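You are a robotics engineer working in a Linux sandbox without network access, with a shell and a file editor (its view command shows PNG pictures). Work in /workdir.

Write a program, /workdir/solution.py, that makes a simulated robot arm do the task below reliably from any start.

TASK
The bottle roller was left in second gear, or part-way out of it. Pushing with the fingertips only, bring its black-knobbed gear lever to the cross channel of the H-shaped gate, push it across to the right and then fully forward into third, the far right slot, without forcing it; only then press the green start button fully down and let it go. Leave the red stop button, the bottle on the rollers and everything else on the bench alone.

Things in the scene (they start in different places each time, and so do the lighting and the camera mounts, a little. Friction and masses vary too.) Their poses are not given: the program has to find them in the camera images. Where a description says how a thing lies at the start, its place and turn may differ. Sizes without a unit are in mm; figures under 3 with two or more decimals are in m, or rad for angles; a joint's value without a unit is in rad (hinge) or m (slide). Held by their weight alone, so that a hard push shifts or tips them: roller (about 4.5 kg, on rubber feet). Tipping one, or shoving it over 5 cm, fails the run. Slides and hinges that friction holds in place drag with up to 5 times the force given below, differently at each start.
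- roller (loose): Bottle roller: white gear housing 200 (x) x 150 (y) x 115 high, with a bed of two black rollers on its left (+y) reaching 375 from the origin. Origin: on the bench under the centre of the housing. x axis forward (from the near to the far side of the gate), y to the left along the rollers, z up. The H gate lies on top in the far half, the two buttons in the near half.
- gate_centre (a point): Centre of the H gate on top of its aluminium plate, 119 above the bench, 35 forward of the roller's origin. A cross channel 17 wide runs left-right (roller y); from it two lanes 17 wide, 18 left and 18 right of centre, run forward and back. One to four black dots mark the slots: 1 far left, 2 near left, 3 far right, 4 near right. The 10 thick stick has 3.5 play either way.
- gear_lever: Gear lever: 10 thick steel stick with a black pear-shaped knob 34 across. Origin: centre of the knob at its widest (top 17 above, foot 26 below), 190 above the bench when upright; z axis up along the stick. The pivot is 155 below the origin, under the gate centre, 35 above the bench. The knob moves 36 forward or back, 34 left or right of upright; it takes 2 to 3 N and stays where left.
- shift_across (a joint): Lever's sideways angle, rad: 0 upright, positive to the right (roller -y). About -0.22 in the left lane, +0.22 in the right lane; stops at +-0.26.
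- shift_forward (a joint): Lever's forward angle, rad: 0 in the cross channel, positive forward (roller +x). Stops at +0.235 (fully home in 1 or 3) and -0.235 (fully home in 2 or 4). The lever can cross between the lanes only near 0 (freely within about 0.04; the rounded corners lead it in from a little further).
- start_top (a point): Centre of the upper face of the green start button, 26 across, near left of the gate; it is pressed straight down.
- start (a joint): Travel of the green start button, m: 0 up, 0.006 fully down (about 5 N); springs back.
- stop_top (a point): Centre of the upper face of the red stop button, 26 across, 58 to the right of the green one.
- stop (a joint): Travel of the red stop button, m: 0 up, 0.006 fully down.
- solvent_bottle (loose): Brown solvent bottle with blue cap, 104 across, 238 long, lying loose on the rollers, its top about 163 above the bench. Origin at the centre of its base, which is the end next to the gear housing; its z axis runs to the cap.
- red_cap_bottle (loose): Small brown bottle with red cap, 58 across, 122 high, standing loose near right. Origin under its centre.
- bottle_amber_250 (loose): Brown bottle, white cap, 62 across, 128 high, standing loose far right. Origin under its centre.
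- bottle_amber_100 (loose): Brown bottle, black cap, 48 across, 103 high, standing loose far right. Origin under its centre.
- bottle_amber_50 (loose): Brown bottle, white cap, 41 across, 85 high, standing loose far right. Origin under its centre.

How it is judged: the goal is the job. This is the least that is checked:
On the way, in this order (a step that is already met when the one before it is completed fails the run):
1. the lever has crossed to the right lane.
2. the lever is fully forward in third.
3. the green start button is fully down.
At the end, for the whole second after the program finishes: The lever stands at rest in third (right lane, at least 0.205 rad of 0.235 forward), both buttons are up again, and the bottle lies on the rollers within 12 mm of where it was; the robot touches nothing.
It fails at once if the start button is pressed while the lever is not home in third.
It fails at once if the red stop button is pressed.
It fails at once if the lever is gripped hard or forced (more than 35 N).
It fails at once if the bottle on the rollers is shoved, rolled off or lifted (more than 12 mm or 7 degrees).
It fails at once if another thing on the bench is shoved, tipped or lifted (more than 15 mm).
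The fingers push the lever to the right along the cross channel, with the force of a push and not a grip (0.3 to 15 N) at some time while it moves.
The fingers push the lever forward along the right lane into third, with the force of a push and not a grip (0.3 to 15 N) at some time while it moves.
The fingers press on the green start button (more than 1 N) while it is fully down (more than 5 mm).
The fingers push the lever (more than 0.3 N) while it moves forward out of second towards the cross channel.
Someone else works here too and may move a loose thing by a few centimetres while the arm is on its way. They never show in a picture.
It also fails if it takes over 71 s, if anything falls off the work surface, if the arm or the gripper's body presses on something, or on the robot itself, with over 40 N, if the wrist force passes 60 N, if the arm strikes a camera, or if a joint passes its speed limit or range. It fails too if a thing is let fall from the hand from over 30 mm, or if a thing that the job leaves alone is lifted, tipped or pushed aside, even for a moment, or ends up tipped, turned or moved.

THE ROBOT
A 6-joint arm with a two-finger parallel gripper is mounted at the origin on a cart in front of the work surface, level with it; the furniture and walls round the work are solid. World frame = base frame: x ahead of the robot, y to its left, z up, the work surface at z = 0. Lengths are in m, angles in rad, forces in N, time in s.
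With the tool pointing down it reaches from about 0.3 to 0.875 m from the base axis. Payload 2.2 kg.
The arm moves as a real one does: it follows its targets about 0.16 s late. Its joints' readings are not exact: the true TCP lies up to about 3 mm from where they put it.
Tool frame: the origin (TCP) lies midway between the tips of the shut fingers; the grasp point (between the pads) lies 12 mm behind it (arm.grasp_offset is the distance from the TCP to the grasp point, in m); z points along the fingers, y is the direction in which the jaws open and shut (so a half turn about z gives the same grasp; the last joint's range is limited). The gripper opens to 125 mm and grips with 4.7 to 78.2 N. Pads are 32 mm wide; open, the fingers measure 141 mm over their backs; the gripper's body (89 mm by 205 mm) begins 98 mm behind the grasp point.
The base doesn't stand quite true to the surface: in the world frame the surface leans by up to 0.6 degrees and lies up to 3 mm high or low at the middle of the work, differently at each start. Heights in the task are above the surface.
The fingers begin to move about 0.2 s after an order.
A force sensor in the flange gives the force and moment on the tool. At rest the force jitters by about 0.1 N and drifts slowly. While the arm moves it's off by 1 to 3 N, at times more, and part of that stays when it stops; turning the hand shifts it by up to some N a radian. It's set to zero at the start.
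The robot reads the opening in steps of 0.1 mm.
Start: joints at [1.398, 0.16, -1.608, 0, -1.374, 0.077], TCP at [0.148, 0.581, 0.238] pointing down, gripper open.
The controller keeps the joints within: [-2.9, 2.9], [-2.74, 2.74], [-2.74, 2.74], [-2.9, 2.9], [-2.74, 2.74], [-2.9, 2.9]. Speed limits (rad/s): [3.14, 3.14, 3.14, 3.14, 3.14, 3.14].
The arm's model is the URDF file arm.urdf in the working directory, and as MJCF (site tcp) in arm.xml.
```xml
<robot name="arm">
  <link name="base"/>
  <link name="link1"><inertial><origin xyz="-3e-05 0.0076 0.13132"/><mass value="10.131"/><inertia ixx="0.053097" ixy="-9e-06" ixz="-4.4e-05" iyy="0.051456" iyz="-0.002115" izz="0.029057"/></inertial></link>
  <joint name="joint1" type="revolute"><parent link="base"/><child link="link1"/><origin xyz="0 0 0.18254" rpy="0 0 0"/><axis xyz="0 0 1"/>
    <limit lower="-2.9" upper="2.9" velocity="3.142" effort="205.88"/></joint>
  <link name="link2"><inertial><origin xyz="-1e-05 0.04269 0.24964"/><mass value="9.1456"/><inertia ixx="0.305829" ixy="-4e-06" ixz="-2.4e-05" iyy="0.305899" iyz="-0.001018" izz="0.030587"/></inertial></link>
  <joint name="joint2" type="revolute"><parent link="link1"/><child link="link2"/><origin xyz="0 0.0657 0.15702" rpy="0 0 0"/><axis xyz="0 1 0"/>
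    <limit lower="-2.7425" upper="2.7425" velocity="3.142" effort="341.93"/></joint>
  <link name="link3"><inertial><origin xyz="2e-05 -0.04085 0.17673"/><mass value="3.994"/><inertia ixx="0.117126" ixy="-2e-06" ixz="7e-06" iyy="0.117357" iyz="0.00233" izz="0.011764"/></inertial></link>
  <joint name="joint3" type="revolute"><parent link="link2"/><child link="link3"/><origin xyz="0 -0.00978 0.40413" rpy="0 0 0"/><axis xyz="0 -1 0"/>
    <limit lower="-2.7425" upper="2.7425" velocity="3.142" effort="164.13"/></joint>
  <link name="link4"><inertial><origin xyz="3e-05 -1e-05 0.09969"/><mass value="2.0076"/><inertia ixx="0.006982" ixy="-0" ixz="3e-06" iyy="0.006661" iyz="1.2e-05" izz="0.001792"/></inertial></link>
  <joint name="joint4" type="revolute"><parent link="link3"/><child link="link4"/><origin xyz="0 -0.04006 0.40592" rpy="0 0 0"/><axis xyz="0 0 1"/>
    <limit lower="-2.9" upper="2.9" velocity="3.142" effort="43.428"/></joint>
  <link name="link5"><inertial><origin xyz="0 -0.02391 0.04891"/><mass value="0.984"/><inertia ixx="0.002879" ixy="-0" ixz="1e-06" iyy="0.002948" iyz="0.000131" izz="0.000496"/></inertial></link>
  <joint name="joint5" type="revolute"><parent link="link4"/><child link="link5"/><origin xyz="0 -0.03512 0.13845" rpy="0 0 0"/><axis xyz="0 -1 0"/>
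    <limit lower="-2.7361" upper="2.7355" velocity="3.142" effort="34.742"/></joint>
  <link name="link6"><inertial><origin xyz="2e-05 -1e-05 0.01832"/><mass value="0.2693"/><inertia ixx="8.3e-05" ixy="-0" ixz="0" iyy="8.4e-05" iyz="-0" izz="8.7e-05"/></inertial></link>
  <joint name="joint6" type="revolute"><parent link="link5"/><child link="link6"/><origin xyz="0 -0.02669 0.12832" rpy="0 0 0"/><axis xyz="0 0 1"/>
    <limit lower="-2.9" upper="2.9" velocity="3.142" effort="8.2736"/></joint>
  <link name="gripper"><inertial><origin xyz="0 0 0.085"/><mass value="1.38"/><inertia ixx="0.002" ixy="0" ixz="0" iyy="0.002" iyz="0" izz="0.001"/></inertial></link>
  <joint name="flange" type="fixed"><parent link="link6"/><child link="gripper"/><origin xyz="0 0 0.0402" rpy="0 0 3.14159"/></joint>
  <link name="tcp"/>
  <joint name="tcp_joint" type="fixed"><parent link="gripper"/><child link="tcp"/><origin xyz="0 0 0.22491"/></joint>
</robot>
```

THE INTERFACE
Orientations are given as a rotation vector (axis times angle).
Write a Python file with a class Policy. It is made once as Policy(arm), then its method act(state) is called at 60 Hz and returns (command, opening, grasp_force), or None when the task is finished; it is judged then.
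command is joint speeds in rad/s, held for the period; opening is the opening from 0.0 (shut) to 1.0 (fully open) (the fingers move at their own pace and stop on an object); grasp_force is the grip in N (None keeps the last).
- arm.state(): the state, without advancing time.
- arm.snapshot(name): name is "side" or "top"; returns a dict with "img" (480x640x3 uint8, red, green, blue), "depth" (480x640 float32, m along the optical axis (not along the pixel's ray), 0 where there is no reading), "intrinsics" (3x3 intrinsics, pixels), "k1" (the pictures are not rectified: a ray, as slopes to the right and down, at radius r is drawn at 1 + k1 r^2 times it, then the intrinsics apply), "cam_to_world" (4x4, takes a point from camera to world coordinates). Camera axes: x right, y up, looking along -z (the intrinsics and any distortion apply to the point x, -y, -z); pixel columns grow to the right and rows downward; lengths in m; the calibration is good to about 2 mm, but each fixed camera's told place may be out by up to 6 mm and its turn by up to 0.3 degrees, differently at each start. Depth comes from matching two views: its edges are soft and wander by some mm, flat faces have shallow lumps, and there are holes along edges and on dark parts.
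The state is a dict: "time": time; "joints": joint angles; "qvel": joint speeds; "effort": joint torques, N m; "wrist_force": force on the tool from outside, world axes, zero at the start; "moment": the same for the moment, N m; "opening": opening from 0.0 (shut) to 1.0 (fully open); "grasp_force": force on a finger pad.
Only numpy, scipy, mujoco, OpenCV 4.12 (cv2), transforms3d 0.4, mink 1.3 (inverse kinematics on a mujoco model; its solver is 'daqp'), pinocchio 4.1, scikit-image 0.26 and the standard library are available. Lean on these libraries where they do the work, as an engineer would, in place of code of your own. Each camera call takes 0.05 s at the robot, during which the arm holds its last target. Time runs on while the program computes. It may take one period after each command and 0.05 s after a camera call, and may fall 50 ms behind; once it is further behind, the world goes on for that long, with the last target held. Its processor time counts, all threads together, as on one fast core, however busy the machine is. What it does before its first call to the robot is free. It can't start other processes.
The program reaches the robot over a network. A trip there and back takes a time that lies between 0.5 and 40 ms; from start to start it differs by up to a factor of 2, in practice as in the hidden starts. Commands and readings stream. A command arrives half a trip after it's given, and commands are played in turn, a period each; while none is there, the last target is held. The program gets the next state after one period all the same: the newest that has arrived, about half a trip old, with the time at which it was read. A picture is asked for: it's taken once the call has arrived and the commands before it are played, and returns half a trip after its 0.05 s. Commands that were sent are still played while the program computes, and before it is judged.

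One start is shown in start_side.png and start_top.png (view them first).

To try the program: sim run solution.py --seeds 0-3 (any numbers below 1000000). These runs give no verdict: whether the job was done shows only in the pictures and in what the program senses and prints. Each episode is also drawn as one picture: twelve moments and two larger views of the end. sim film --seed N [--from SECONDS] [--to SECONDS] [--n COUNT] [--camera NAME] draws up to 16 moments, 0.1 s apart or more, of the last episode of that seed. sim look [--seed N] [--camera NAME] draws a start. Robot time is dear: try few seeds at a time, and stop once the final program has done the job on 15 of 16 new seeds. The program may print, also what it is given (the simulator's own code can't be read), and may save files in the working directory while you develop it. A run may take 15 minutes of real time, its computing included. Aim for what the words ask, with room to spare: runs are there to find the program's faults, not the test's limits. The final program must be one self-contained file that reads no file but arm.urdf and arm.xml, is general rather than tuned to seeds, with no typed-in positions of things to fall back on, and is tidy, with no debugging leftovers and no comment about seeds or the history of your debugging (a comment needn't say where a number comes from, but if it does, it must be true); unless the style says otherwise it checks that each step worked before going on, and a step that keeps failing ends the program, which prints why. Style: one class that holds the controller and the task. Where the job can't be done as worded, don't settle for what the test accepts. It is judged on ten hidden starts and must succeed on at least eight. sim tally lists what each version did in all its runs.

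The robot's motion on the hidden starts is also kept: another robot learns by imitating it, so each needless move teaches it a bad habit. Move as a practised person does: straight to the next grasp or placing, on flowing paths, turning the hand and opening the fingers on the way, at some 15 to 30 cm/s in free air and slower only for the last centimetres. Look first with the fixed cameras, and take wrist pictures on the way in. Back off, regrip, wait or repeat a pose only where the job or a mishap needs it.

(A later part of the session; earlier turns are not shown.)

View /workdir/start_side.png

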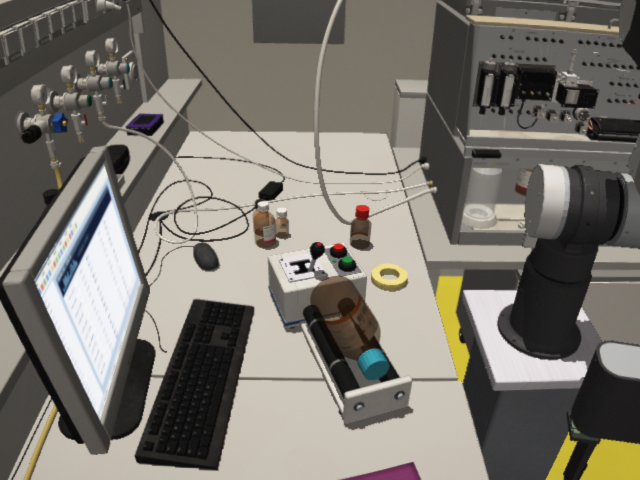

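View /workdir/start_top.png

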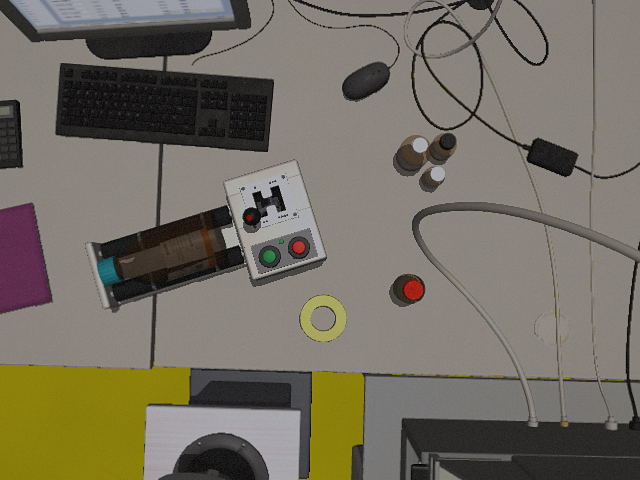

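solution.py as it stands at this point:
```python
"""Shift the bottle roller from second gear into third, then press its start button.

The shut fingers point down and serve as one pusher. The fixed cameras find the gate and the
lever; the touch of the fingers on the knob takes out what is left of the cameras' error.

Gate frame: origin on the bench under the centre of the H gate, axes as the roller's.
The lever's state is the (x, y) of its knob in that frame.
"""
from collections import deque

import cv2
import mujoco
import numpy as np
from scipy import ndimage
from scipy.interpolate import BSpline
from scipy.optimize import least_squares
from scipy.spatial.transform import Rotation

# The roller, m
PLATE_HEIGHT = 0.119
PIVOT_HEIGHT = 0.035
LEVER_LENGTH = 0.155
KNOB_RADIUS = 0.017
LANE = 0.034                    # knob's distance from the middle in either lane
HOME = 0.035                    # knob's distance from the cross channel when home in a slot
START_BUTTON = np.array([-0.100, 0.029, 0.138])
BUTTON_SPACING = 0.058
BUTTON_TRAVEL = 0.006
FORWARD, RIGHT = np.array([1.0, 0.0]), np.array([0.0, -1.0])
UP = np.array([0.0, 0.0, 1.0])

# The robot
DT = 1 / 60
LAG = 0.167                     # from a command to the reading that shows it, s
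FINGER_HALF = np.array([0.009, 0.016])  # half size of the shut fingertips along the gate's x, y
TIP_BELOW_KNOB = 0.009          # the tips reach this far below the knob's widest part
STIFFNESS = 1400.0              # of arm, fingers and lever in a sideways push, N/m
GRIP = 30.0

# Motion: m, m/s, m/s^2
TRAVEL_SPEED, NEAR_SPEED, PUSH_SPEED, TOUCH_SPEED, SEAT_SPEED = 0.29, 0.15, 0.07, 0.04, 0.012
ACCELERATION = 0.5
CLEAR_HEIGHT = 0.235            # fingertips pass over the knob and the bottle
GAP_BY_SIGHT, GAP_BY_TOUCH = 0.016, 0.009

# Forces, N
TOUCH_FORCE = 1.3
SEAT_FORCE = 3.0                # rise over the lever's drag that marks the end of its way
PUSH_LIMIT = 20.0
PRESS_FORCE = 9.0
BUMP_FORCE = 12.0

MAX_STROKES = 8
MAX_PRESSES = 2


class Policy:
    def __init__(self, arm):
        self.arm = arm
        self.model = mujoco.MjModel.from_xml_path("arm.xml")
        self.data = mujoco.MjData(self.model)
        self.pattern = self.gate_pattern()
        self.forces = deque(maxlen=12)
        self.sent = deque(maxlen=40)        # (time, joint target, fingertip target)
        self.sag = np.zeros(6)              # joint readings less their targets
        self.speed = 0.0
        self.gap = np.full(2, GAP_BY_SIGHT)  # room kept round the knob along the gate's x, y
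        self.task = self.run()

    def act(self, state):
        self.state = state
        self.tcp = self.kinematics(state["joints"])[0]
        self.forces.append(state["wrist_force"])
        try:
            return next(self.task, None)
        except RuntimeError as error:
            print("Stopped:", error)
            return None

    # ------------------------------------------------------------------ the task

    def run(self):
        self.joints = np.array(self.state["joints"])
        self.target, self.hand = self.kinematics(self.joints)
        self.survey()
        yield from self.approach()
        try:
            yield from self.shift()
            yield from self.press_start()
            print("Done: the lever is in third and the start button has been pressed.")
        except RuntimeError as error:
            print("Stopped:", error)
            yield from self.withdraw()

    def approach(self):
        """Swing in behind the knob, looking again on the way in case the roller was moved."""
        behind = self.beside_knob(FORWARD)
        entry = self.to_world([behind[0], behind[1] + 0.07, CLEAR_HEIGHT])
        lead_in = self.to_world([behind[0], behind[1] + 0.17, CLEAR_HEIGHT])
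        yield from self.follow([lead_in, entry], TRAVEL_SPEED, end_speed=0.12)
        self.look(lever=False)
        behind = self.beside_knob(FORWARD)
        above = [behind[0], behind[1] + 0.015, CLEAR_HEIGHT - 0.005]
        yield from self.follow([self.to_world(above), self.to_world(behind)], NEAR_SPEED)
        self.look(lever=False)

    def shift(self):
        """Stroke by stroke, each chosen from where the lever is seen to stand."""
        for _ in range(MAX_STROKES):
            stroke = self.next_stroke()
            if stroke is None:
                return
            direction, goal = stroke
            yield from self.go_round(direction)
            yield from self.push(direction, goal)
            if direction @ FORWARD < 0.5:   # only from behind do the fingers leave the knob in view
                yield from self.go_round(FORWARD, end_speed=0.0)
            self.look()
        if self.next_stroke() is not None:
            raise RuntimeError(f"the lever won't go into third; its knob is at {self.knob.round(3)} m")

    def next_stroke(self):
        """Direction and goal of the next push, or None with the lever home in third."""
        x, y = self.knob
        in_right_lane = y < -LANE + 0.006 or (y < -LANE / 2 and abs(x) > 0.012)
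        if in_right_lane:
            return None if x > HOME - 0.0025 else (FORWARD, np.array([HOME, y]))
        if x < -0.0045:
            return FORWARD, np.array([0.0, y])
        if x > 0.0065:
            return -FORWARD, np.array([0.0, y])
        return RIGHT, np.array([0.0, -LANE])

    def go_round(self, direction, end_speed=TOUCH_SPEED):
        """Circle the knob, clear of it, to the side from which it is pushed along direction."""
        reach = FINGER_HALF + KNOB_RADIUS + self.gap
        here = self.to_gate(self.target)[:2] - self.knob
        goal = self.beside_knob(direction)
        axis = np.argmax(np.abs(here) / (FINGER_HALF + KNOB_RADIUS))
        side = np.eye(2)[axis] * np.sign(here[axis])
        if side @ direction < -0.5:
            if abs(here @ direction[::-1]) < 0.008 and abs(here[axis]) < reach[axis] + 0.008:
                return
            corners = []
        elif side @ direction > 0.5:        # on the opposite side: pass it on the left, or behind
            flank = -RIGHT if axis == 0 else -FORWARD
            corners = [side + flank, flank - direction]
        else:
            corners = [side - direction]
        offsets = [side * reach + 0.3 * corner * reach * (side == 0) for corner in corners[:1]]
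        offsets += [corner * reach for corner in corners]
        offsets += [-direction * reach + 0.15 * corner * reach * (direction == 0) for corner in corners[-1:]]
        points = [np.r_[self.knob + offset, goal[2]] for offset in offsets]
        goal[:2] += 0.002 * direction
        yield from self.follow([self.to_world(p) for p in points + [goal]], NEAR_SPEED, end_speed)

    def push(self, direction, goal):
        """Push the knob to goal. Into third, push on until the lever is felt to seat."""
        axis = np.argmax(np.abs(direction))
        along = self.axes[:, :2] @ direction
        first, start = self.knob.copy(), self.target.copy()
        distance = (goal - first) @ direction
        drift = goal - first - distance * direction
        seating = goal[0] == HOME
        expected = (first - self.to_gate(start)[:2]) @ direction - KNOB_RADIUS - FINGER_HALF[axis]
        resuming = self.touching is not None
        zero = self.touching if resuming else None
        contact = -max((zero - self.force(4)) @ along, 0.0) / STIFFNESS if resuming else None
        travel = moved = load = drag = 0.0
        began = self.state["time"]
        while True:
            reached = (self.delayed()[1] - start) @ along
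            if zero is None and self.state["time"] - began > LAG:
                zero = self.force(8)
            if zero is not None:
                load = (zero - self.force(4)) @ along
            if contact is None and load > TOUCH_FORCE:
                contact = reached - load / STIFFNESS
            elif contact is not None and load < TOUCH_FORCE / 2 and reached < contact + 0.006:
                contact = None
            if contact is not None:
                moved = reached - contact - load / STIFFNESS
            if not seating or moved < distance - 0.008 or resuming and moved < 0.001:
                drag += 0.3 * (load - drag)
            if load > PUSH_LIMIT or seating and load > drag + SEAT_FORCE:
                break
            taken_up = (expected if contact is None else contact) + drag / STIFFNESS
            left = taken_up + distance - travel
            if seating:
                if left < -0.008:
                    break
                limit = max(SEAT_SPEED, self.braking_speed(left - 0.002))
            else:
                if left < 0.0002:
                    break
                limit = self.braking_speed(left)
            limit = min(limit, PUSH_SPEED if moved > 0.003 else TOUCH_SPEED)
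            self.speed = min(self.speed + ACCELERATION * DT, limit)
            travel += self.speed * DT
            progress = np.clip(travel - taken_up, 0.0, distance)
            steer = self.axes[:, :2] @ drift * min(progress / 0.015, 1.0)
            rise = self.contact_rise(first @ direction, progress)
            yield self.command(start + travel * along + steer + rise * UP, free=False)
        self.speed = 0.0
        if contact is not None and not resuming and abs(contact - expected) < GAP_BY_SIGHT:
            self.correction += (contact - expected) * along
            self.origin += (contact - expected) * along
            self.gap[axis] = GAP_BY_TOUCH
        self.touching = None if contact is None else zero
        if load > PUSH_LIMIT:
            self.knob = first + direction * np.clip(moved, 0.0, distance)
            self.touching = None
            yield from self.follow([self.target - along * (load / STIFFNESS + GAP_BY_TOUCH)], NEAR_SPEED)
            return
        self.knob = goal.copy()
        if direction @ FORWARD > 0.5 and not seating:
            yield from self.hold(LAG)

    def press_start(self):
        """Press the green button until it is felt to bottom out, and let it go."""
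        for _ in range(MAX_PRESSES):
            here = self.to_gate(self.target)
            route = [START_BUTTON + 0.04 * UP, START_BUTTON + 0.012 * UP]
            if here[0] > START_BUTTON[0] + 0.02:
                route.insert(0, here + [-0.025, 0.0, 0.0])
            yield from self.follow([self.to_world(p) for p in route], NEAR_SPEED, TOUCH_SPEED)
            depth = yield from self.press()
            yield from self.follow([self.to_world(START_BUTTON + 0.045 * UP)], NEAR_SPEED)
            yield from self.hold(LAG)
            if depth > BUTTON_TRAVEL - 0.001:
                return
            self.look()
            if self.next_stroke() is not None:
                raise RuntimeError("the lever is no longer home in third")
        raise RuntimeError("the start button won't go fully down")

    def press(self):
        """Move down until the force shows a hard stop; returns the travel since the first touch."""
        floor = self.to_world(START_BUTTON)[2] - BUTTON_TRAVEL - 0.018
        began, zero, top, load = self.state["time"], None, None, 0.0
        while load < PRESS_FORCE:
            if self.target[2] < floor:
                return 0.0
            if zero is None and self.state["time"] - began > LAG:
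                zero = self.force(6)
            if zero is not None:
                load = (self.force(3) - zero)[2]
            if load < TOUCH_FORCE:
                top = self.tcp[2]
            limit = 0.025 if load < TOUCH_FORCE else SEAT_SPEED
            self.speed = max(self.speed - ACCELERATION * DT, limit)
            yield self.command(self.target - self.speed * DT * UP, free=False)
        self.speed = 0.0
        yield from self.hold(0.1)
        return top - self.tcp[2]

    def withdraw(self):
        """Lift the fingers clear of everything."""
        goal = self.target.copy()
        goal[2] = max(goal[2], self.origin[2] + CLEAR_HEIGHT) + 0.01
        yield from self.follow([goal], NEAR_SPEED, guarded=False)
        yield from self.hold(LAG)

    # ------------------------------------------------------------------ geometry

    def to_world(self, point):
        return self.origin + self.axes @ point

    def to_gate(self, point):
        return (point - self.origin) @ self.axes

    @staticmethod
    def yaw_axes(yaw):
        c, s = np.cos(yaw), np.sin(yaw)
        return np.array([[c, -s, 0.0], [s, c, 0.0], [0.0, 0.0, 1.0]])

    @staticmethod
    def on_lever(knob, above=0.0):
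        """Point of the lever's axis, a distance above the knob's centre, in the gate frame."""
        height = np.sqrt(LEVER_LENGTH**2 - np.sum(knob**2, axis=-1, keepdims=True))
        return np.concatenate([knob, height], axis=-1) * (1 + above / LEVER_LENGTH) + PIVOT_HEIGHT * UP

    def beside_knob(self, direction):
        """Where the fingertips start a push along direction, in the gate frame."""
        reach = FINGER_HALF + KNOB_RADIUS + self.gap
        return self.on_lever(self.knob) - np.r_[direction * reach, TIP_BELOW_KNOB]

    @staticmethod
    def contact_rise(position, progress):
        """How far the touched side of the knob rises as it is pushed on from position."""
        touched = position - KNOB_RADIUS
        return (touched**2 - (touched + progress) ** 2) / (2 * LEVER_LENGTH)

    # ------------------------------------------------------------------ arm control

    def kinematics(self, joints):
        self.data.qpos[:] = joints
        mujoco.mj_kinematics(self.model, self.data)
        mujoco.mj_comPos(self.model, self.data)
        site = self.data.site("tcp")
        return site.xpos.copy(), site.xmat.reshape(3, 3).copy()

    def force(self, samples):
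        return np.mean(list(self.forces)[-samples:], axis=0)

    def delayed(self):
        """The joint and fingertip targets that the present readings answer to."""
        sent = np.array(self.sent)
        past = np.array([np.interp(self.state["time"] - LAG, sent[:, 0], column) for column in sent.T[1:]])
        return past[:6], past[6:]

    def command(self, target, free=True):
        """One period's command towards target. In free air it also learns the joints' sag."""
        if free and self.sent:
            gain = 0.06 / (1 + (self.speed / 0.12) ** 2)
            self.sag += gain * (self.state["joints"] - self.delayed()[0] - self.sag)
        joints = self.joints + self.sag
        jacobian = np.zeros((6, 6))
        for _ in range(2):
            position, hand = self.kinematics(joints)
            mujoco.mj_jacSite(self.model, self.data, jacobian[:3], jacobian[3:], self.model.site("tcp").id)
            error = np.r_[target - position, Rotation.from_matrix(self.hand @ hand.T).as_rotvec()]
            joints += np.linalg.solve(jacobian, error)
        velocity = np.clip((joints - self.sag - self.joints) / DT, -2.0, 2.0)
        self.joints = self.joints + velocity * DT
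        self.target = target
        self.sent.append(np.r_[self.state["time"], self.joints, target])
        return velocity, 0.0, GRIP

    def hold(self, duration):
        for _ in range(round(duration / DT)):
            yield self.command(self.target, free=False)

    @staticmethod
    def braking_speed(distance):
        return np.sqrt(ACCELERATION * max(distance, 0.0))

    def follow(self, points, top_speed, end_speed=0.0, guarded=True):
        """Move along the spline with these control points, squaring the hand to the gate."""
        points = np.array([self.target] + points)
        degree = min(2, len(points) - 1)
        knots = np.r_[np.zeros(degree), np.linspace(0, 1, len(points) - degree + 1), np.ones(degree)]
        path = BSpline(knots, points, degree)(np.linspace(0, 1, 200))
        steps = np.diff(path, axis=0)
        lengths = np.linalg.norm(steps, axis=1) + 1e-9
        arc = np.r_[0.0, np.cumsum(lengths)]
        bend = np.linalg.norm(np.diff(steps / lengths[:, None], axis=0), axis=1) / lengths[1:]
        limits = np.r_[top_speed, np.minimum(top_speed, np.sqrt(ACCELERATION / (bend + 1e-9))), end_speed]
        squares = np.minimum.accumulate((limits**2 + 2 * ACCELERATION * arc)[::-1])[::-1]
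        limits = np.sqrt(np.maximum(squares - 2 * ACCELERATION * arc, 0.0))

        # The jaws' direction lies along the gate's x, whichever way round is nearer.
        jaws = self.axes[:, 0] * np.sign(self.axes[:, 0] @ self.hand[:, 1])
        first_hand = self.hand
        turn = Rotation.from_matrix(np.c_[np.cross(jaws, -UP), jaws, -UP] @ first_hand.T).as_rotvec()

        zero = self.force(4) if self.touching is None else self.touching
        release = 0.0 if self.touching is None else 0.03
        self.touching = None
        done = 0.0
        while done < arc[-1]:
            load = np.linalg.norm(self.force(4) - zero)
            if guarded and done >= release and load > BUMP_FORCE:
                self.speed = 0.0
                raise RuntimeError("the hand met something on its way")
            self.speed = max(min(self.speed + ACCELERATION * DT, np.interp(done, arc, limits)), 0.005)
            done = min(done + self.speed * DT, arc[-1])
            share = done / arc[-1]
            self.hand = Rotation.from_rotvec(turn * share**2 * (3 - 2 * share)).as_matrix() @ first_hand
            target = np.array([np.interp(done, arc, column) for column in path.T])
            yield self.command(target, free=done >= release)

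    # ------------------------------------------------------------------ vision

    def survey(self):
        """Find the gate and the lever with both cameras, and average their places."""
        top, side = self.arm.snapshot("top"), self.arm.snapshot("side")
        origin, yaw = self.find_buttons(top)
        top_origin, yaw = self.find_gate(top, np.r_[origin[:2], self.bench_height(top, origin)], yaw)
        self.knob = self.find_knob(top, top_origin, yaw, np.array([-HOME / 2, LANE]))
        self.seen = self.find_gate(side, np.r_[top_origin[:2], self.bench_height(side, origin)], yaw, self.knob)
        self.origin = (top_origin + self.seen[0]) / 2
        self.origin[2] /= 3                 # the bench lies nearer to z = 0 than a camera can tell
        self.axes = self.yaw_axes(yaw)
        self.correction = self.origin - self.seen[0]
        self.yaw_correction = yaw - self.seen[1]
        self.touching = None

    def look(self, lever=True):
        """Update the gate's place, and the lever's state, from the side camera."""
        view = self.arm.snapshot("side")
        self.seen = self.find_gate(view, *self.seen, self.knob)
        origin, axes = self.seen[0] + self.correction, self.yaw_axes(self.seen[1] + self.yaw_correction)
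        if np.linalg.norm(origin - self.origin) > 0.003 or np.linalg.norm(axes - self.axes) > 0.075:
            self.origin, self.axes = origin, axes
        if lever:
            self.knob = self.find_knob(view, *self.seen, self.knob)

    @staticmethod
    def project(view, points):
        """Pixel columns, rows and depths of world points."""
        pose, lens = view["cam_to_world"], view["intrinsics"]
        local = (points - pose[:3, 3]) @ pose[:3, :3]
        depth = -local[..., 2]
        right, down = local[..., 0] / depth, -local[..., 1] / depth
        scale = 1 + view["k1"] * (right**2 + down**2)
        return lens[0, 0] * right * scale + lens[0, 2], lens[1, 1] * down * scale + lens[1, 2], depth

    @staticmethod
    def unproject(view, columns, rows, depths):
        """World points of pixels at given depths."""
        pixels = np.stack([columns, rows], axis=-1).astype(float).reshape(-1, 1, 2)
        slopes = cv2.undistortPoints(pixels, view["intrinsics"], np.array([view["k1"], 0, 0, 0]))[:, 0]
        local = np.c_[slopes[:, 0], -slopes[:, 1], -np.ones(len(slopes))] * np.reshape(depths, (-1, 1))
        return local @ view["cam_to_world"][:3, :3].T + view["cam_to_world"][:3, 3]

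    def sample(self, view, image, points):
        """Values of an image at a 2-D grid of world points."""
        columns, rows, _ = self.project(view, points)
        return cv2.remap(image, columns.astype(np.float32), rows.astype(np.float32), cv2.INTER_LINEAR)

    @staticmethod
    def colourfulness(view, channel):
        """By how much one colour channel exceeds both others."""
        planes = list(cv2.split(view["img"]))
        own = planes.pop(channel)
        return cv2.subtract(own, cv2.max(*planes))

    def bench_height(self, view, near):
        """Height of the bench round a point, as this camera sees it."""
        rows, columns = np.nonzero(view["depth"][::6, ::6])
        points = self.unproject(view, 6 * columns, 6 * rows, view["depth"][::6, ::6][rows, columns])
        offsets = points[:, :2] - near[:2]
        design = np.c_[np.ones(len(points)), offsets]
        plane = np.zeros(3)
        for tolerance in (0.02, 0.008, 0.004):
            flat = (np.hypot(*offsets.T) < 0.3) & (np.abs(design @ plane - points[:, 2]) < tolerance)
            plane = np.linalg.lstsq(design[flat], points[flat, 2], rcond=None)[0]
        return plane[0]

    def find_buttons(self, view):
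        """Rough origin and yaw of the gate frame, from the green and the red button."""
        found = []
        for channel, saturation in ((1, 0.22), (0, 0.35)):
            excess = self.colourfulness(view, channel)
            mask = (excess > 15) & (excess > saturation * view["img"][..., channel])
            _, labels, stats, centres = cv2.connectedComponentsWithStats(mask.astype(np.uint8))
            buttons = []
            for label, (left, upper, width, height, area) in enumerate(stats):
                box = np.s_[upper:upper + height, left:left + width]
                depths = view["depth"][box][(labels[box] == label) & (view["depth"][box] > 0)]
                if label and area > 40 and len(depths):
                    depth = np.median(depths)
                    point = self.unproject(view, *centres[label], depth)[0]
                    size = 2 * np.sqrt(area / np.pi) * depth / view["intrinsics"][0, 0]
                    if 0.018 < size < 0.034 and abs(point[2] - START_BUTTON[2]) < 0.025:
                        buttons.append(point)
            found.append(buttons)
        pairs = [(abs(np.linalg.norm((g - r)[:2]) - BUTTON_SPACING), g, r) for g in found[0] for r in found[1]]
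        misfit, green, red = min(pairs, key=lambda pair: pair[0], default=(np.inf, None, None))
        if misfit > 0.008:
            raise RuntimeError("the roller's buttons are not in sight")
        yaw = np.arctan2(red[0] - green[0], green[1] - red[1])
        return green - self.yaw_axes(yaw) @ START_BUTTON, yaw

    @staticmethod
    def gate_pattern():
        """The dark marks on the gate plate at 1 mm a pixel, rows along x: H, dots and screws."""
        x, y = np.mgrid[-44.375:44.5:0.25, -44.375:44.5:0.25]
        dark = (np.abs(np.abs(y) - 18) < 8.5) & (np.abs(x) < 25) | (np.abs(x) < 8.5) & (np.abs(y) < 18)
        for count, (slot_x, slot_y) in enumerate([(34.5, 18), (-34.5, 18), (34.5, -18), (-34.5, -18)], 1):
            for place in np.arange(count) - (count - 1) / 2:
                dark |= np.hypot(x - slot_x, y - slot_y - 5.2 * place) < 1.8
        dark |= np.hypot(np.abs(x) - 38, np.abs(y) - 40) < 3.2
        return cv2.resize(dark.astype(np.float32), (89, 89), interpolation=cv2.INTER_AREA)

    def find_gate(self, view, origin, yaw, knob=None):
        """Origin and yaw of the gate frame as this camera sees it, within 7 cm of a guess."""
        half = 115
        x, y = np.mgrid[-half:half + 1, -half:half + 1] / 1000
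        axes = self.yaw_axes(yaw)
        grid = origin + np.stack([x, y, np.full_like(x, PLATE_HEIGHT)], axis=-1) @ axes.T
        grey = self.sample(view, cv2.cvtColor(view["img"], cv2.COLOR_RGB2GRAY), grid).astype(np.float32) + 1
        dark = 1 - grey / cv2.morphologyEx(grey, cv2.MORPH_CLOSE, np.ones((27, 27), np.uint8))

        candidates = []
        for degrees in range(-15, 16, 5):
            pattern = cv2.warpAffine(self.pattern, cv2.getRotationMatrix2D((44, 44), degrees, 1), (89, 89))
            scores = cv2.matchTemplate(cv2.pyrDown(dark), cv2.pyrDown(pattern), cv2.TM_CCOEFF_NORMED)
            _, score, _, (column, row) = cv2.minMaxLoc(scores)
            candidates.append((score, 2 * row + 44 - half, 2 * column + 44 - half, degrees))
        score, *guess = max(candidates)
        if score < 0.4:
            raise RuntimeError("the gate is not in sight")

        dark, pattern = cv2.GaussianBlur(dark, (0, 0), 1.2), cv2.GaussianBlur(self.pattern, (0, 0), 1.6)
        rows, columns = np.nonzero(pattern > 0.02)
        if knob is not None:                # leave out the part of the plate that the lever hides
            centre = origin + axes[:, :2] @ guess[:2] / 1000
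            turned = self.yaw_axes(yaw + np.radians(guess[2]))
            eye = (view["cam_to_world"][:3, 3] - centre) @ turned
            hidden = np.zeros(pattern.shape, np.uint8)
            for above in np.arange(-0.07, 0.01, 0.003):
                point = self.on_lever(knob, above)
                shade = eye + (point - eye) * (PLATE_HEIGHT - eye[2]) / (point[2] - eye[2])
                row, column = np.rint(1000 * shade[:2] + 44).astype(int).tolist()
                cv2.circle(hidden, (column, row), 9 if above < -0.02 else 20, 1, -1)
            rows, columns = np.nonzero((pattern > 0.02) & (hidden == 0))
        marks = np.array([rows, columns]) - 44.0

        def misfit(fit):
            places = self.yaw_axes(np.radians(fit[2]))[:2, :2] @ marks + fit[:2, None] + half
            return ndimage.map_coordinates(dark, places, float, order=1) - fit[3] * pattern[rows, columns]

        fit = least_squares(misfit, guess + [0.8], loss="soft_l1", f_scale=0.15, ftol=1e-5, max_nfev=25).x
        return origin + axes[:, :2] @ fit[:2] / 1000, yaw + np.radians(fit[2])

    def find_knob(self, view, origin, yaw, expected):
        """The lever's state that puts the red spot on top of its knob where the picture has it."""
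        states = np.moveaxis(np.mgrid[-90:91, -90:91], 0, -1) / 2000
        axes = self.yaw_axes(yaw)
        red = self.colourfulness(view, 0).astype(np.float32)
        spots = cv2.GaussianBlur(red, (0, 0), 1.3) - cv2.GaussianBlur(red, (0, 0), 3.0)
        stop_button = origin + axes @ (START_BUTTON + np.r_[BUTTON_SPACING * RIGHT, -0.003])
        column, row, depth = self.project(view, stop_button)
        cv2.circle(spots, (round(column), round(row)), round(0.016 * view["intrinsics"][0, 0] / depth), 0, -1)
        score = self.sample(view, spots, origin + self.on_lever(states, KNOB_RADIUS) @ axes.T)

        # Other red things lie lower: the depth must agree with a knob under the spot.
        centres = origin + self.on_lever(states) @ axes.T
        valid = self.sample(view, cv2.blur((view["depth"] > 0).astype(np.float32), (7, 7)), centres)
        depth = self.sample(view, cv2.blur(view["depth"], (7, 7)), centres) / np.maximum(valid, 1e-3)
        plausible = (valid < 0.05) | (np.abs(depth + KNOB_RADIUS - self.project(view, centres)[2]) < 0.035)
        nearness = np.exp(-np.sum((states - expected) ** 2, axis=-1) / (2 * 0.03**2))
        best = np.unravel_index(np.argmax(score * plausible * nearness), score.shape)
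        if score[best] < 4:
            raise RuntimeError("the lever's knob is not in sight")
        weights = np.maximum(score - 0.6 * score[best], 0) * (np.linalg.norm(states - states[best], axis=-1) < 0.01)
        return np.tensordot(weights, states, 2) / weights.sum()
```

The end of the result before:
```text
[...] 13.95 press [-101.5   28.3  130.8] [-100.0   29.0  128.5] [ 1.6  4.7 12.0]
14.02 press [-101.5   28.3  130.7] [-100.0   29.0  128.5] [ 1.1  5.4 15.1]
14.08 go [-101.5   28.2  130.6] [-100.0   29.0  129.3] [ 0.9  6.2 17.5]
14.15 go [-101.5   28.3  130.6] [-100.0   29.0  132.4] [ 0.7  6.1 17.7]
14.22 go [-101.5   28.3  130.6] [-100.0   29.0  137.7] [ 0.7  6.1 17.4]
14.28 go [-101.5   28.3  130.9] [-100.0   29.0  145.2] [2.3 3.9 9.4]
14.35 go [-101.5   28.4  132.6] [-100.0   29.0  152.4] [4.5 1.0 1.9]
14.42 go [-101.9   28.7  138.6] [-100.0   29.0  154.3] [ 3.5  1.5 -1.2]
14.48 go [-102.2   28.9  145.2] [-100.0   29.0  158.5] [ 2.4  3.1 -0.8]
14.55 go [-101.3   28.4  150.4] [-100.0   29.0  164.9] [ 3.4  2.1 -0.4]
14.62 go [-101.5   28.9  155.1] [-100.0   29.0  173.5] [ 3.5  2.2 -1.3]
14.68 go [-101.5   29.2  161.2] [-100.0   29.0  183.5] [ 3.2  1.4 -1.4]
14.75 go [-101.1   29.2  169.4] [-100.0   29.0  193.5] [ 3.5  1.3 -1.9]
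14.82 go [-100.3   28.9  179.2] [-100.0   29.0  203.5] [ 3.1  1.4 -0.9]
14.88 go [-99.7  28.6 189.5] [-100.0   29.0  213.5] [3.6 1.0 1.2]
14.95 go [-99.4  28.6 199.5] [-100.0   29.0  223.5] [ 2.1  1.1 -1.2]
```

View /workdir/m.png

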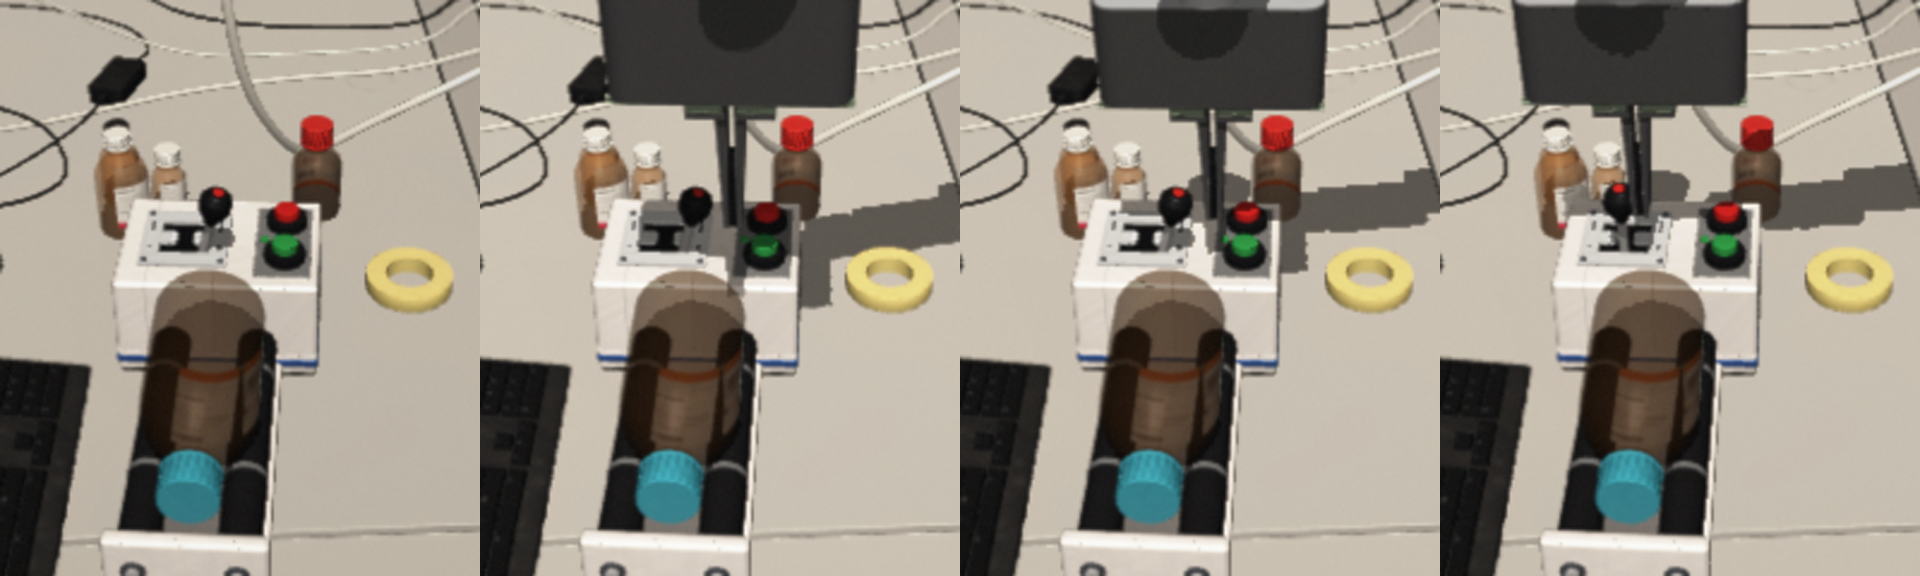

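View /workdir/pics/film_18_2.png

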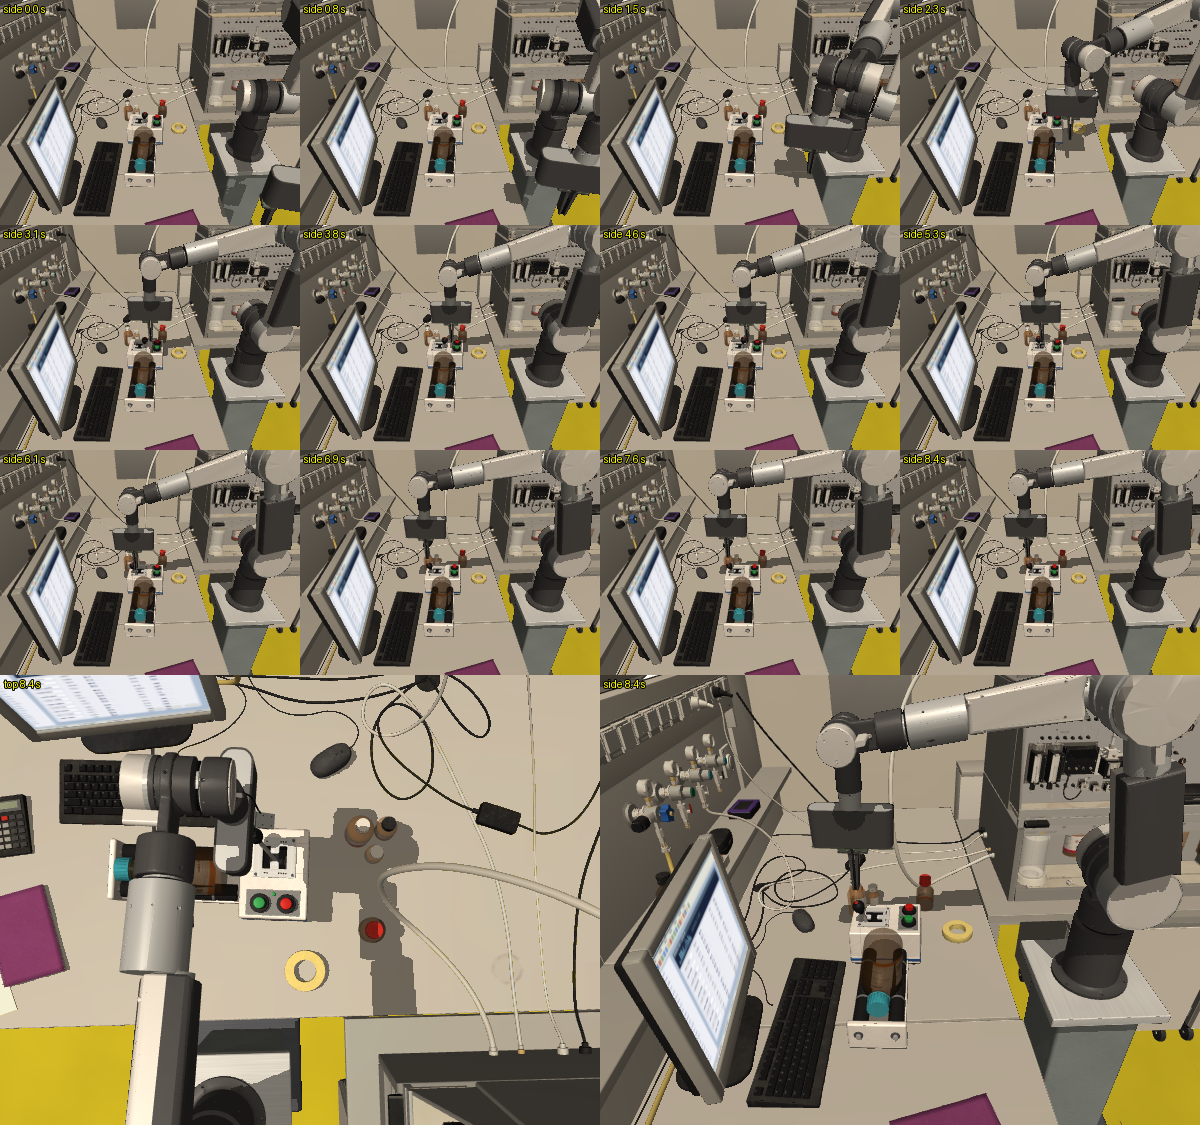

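```bash
cd /workdir; python3 - <<'E'
s=open('solution.py').read()
def rep(a,b):
    global s
    assert s.count(a)==1,a
    s=s.replace(a,b)
def block(a,b,new):
    global s
    i=s.index(a);j=s.index(b,i);s=s[:i]+new+s[j:]
block('    def go_round','    def withdraw','''    def go_round(self, direction, end_speed=TOUCH_SPEED):
        """Circle the knob, clear of it, to the side from which it is pushed along direction."""
        reach = FINGER_HALF + KNOB_RADIUS + self.gap
        here = self.to_gate(self.target)[:2] - self.knob
        axis = np.argmax(np.abs(here) / (FINGER_HALF + KNOB_RADIUS))
        side = np.eye(2)[axis] * np.sign(here[axis])
        goal = self.beside_knob(direction)
        if side @ direction < -0.5:         # on the proper side already
            if self.unloaded is None and np.linalg.norm(self.to_gate(self.target) - goal) < 0.006:
                return
            offsets, end_speed = [], 0.0
        elif side @ direction > 0.5:        # opposite: pass the knob on its left, or behind it
            flank = -RIGHT if axis == 0 else -FORWARD
            offsets = [side + 0.15 * flank, side + flank, flank - direction, 0.15 * flank - 1.1 * direction]
        else:
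            offsets = [side - 0.15 * direction, 0.95 * (side - direction), 0.1 * side - 1.1 * direction]
        points = [np.r_[self.knob + offset * reach, goal[2]] for offset in offsets] + [goal]
        yield from self.follow([self.to_world(point) for point in points], NEAR_SPEED, end_speed)

    def push(self, direction, goal):
        """Push the knob to goal, measuring the stroke from where the knob is first felt.

        Into third, creep on until the lever is felt to seat. A jam ends the stroke early.
        """
        axis = np.argmax(np.abs(direction))
        along = self.axes[:, :2] @ direction
        first, start = self.knob, self.target
        distance = (goal - first) @ direction
        drift = self.axes[:, :2] @ (goal - first - distance * direction)
        seating = goal[0] == HOME
        expected = (first - self.to_gate(start)[:2]) @ direction - KNOB_RADIUS - FINGER_HALF[axis]
        places, forces = [], []
        contact, zero, felt, sure, jammed = expected, None, False, False, False
        travel = give = 0.0
        while True:
            reached = (self.delayed()[1] - start) @ along
            if not sure:
                places.append(reached)
                forces.append(self.state["wrist_force"])
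                middle, zero, step = self.fit_step(np.array(places), np.array(forces), -along)
                felt = step > TOUCH_FORCE
                contact = (middle - step / STIFFNESS / 2 if felt
                           else np.clip(reached - 0.002, expected, expected + GAP_BY_SIGHT))
            load = (zero - self.force(4)) @ along
            moved = reached - contact - self.drag / STIFFNESS
            if felt and not (seating and moved > distance - 0.008 and moved > 0.001):
                self.drag += 0.2 * (load - self.drag)
            elif felt:
                sure = True
            sure = sure or (step > 2 * TOUCH_FORCE and moved > 0.008)
            jammed = load > (min(step + JAM_FORCE, PUSH_LIMIT) if sure else PUSH_LIMIT)
            left = contact + self.drag / STIFFNESS + distance - travel
            seated = seating and sure and load > self.drag + SEAT_FORCE
            if jammed or seated or left < (-0.009 if seating else 0.0002):
                break

            limit = max(SEAT_SPEED, self.braking_speed(left)) if seating else self.braking_speed(left)
            limit = min(limit, PUSH_SPEED if felt and moved > 0.003 else TOUCH_SPEED)
            self.speed = min(self.speed + ACCELERATION * DT, limit)
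            travel += self.speed * DT
            progress = np.clip(distance - left, 0.0, distance)
            if felt:                        # yield upward rather than rub on the knob
                give = np.clip(give + YIELD * (self.force(4) - zero)[2] * DT, -0.003, 0.004)
            rise = self.contact_rise(first @ direction, progress) + give
            steer = drift * min(progress / 0.015, 1.0)
            yield self.command(start + travel * along + steer + rise * UP, free=False)

        self.speed = 0.0
        self.unloaded = zero
        self.knob = first + direction * np.clip(moved, 0.0, distance) if jammed else goal
        if felt:
            self.correction += (contact - expected) * along
            self.origin += (contact - expected) * along
            self.gap[axis] = GAP_BY_TOUCH
        if jammed:
            yield from self.go_round(direction)
        elif direction @ FORWARD > 0.5 and not seating:
            yield from self.hold(LAG)       # the lever must be at rest for its picture

    @staticmethod
    def fit_step(places, forces, direction):
        """Fit one step to the force along direction: its place, the force before it, its height."""
        middles = np.arange(places[0] + 0.002, places[-1], 0.0005)
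        if len(middles) == 0 or len(places) < 10:
            return places[-1], forces.mean(axis=0), 0.0
        ramps = np.clip((places - middles[:, None]) / 0.004 + 0.5, 0.0, 1.0)
        centred = ramps - ramps.mean(axis=1, keepdims=True)
        spread = np.sum(centred**2, axis=1)
        heights = centred @ forces @ direction / spread
        best = np.argmax(heights * np.sqrt(spread))
        return middles[best], np.average(forces, axis=0, weights=1 - ramps[best]), heights[best]

    def press_start(self):
        """Press the green button until it is felt to bottom out, and let it go."""
        for _ in range(MAX_PRESSES):
            here = self.to_gate(self.target)
            route = [START_BUTTON + 0.04 * UP, START_BUTTON + 0.012 * UP]
            if here[0] > START_BUTTON[0] + 0.02:
                route.insert(0, here - np.r_[0.025 * FORWARD, 0.0])
            yield from self.follow([self.to_world(point) for point in route], NEAR_SPEED, PRESS_SPEED)
            depth = yield from self.press()
            yield from self.follow([self.to_world(START_BUTTON + 0.045 * UP)], NEAR_SPEED)
            yield from self.hold(LAG)
            self.look()
            if self.next_stroke() is not None:
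                raise RuntimeError("the lever is no longer home in third")
            if depth > BUTTON_TRAVEL - 0.002:
                return
        raise RuntimeError("the start button won't go fully down")

    def press(self):
        """Move down until the force shows a hard stop; returns the travel since the first touch."""
        floor = self.to_world(START_BUTTON)[2] - BUTTON_TRAVEL - 0.015
        began, zero, top, load = self.state["time"], self.force(8), self.tcp[2], 0.0
        while load < PRESS_FORCE and self.target[2] > floor:
            if self.state["time"] < began + 1.5 * LAG:
                zero = self.force(8)
            load = (self.force(3) - zero)[2]
            if load < TOUCH_FORCE:
                top = self.tcp[2]
            self.speed = PRESS_SPEED if load < TOUCH_FORCE else SEAT_SPEED
            yield self.command(self.target - self.speed * DT * UP, free=False)
        self.speed = 0.0
        self.unloaded = zero
        return top - self.tcp[2] if load >= PRESS_FORCE else 0.0

''')
block('        zero = self.force(4) if self.touching','        done = 0.0','''        # Coming off a contact, the force takes the first stretch of the path to die away.
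        zero = self.force(8) if self.unloaded is None else self.unloaded
        release = 0.0 if self.unloaded is None else 0.035
        leaving = np.linalg.norm(self.force(4) - zero)
        self.unloaded = None
''')
rep('if guarded and done >= release and load > BUMP_FORCE:','if guarded and load > BUMP_FORCE + (leaving if done < release else 0.0):')
rep('        self.touching = None\n','')
rep('''        self.speed = 0.0
        self.gap =''','''        self.speed = 0.0
        self.drag = 0.0                     # force that it takes to move the lever
        self.unloaded = None                # while the fingers touch: the force reading without it
        self.gap =''')
rep('''TRAVEL_SPEED, NEAR_SPEED, PUSH_SPEED, TOUCH_SPEED, SEAT_SPEED = 0.29, 0.15, 0.07, 0.04, 0.012
''','''TRAVEL_SPEED, NEAR_SPEED = 0.29, 0.17
PUSH_SPEED, TOUCH_SPEED, PRESS_SPEED, SEAT_SPEED = 0.07, 0.04, 0.025, 0.012
YIELD = 0.0005                  # upward speed for each N of upward force in a push
''')
rep("PUSH_LIMIT = 20.0\nPRESS_FORCE = 9.0\nBUMP_FORCE = 12.0","JAM_FORCE = 7.0                 # rise over the drag at which a stroke is given up\nPUSH_LIMIT = 20.0\nPRESS_FORCE = 8.0\nBUMP_FORCE = 10.0")
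block('        self.seen = self.find_gate(view, *self.seen','        if lever:','''        origin, yaw = self.find_gate(view, *self.seen, self.knob)
        if np.linalg.norm(origin - self.seen[0]) > 0.003 or abs(yaw - self.seen[1]) > 0.06:
            self.origin += origin - self.seen[0]
            self.axes = self.yaw_axes(yaw)
            self.seen = origin, yaw
''')
rep('self.find_knob(view, *self.seen, self.knob)','self.find_knob(view, origin, self.seen[1], self.knob)')
rep('''        self.correction = self.origin - self.seen[0]
        self.yaw_correction = yaw - self.seen[1]
''','')
rep("            self.correction += (contact - expected) * along\n","")
block('        candidates = []','        score, *guess','''        # Coarse search. The H looks much alike one lane over, so the green button has a vote.
        green = cv2.GaussianBlur(self.colourfulness(view, 1).astype(np.float32), (0, 0), 2.5)
        places = grid[44:-44:2, 44:-44:2] - PLATE_HEIGHT * UP
        coarse = cv2.pyrDown(dark)
        candidates = []
        for degrees in range(-20, 21, 5):
            pattern = cv2.warpAffine(self.pattern, cv2.getRotationMatrix2D((44, 44), degrees, 1), (89, 89))
            votes = self.sample(view, green, places + self.yaw_axes(yaw + np.radians(degrees)) @ START_BUTTON)
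            scores = cv2.matchTemplate(coarse, cv2.pyrDown(pattern), cv2.TM_CCOEFF_NORMED)
            _, score, _, (column, row) = cv2.minMaxLoc(scores * np.minimum(votes / (0.6 * votes.max() + 1), 1))
            candidates.append((score, 2 * row + 44 - half, 2 * column + 44 - half, degrees))
''')
rep("if score < 0.4:","if score < 0.25:")
rep("            places = self.yaw_axes(np.radians(fit[2]))[:2, :2] @ marks + fit[:2, None] + half\n            return ndimage.map_coordinates(dark, places,","            pixels = self.yaw_axes(np.radians(fit[2]))[:2, :2] @ marks + fit[:2, None] + half\n            return ndimage.map_coordinates(dark, pixels,")
open('solution.py','w').write(s)
w=open('wrap.txt').read().replace("(s.seen[0]+s.correction-o)","(s.origin-o)").replace("'Fend',F[-1])","'Fend',F[-1],'drag %.1f'%s.drag)")
open('wrap.txt','w').write(w)
E
cat > t3.py <<'E'
import pickle,glob,time,numpy as np,cv2,re
cv2.setNumThreads(1)
src=open('solution.py').read().replace("        if score < 0.25:","        self.sc=score\n        if score < 0.25:").replace("        if score[best] < 4:","        self.ks=score[best]\n        if score[best] < 4:")
exec(src)
np.set_printoptions(precision=1,suppress=True,linewidth=160)
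class A:
    def snapshot(s,n): return s.p.pop(0)
a=A();rng=np.random.default_rng(0)
for f in sorted(glob.glob('log/r*.pkl')):
    L,pics,o,_=pickle.load(open(f,'rb'));a.p=list(pics);p=Policy(a);p.survey();print(f)
    seq=[p.knob,p.knob,np.array([0,.033]),np.array([0,-.033]),np.array([.035,-.033])]
    for i,v in enumerate(pics[2:]):
        k=seq[min(i,4)];t=time.process_time();o,y=p.find_gate(v,*p.seen,k);kk=p.find_knob(v,o,y,k);t=time.process_time()-t;sc=p.sc
        e=[]
        for _ in range(4):
            o2,y2=p.find_gate(v,o+np.r_[rng.uniform(-.045,.045,2),0],y+rng.uniform(-.25,.25),k);e.append([np.linalg.norm(o2-o)*1e3,abs(np.degrees(y2-y))])
        print('  %.3f'%t,(o-p.seen[0])*1e3,'%.1f'%np.degrees(y-p.seen[1]),kk*1e3,'score %.2f %.1f'%(sc,p.ks),np.max(e,0))
E
OMP_NUM_THREADS=1 python3 t3.py
```

```text
log/r100627064394.pkl
  0.018 [-0.  0.  0.] -0.0 [-27.6  32.5] score 0.85 40.1 [0.  0.1]
  0.017 [0.  0.1 0. ] -0.1 [-27.8  32.4] score 0.86 40.4 [0.1 0.1]
  0.016 [-0.2  0.7  0. ] -1.8 [-19.  31.] score 0.83 44.8 [0.1 0.2]
  0.018 [-0.3  0.5  0. ] -2.0 [-0.4 31.9] score 0.70 45.8 [0.1 0.2]
  0.023 [-0.4  1.2  0. ] -1.4 [  0.3 -32.9] score 0.74 27.3 [0.2 1. ]
  0.018 [0.3 1.7 0. ] -1.2 [ 35.9 -33.3] score 0.83 30.4 [0.3 0.5]
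log/r92455094329.pkl
  0.021 [-0.1  0.5  0. ] 0.6 [-34.1  32.9] score 0.64 29.7 [0.5 0.5]
  0.017 [-0.   0.2  0. ] -0.0 [-34.6  32.4] score 0.70 68.2 [0.1 0.1]
  0.023 [0.1 0.5 0. ] -1.0 [-1.4 32.5] score 0.57 71.4 [0.4 0.5]
log/r97979292130.pkl
  0.020 [ 0.1 -0.1  0. ] 0.1 [-24.4  31.6] score 0.76 58.6 [0.1 0.1]
  0.015 [-0.   1.4  0. ] -0.6 [-24.7  30.6] score 0.72 26.0 [0.4 0.6]
  0.019 [0.4 0.7 0. ] 0.5 [ 0.2 31.9] score 0.67 27.4 [0.4 0.2]
  0.017 [0.2 0.5 0. ] -0.2 [  0.7 -36.1] score 0.81 14.4 [0.2 0. ]
  0.016 [0.3 1.3 0. ] -0.1 [ 36.  -34.8] score 0.81 15.8 [0.7 0.2]
```

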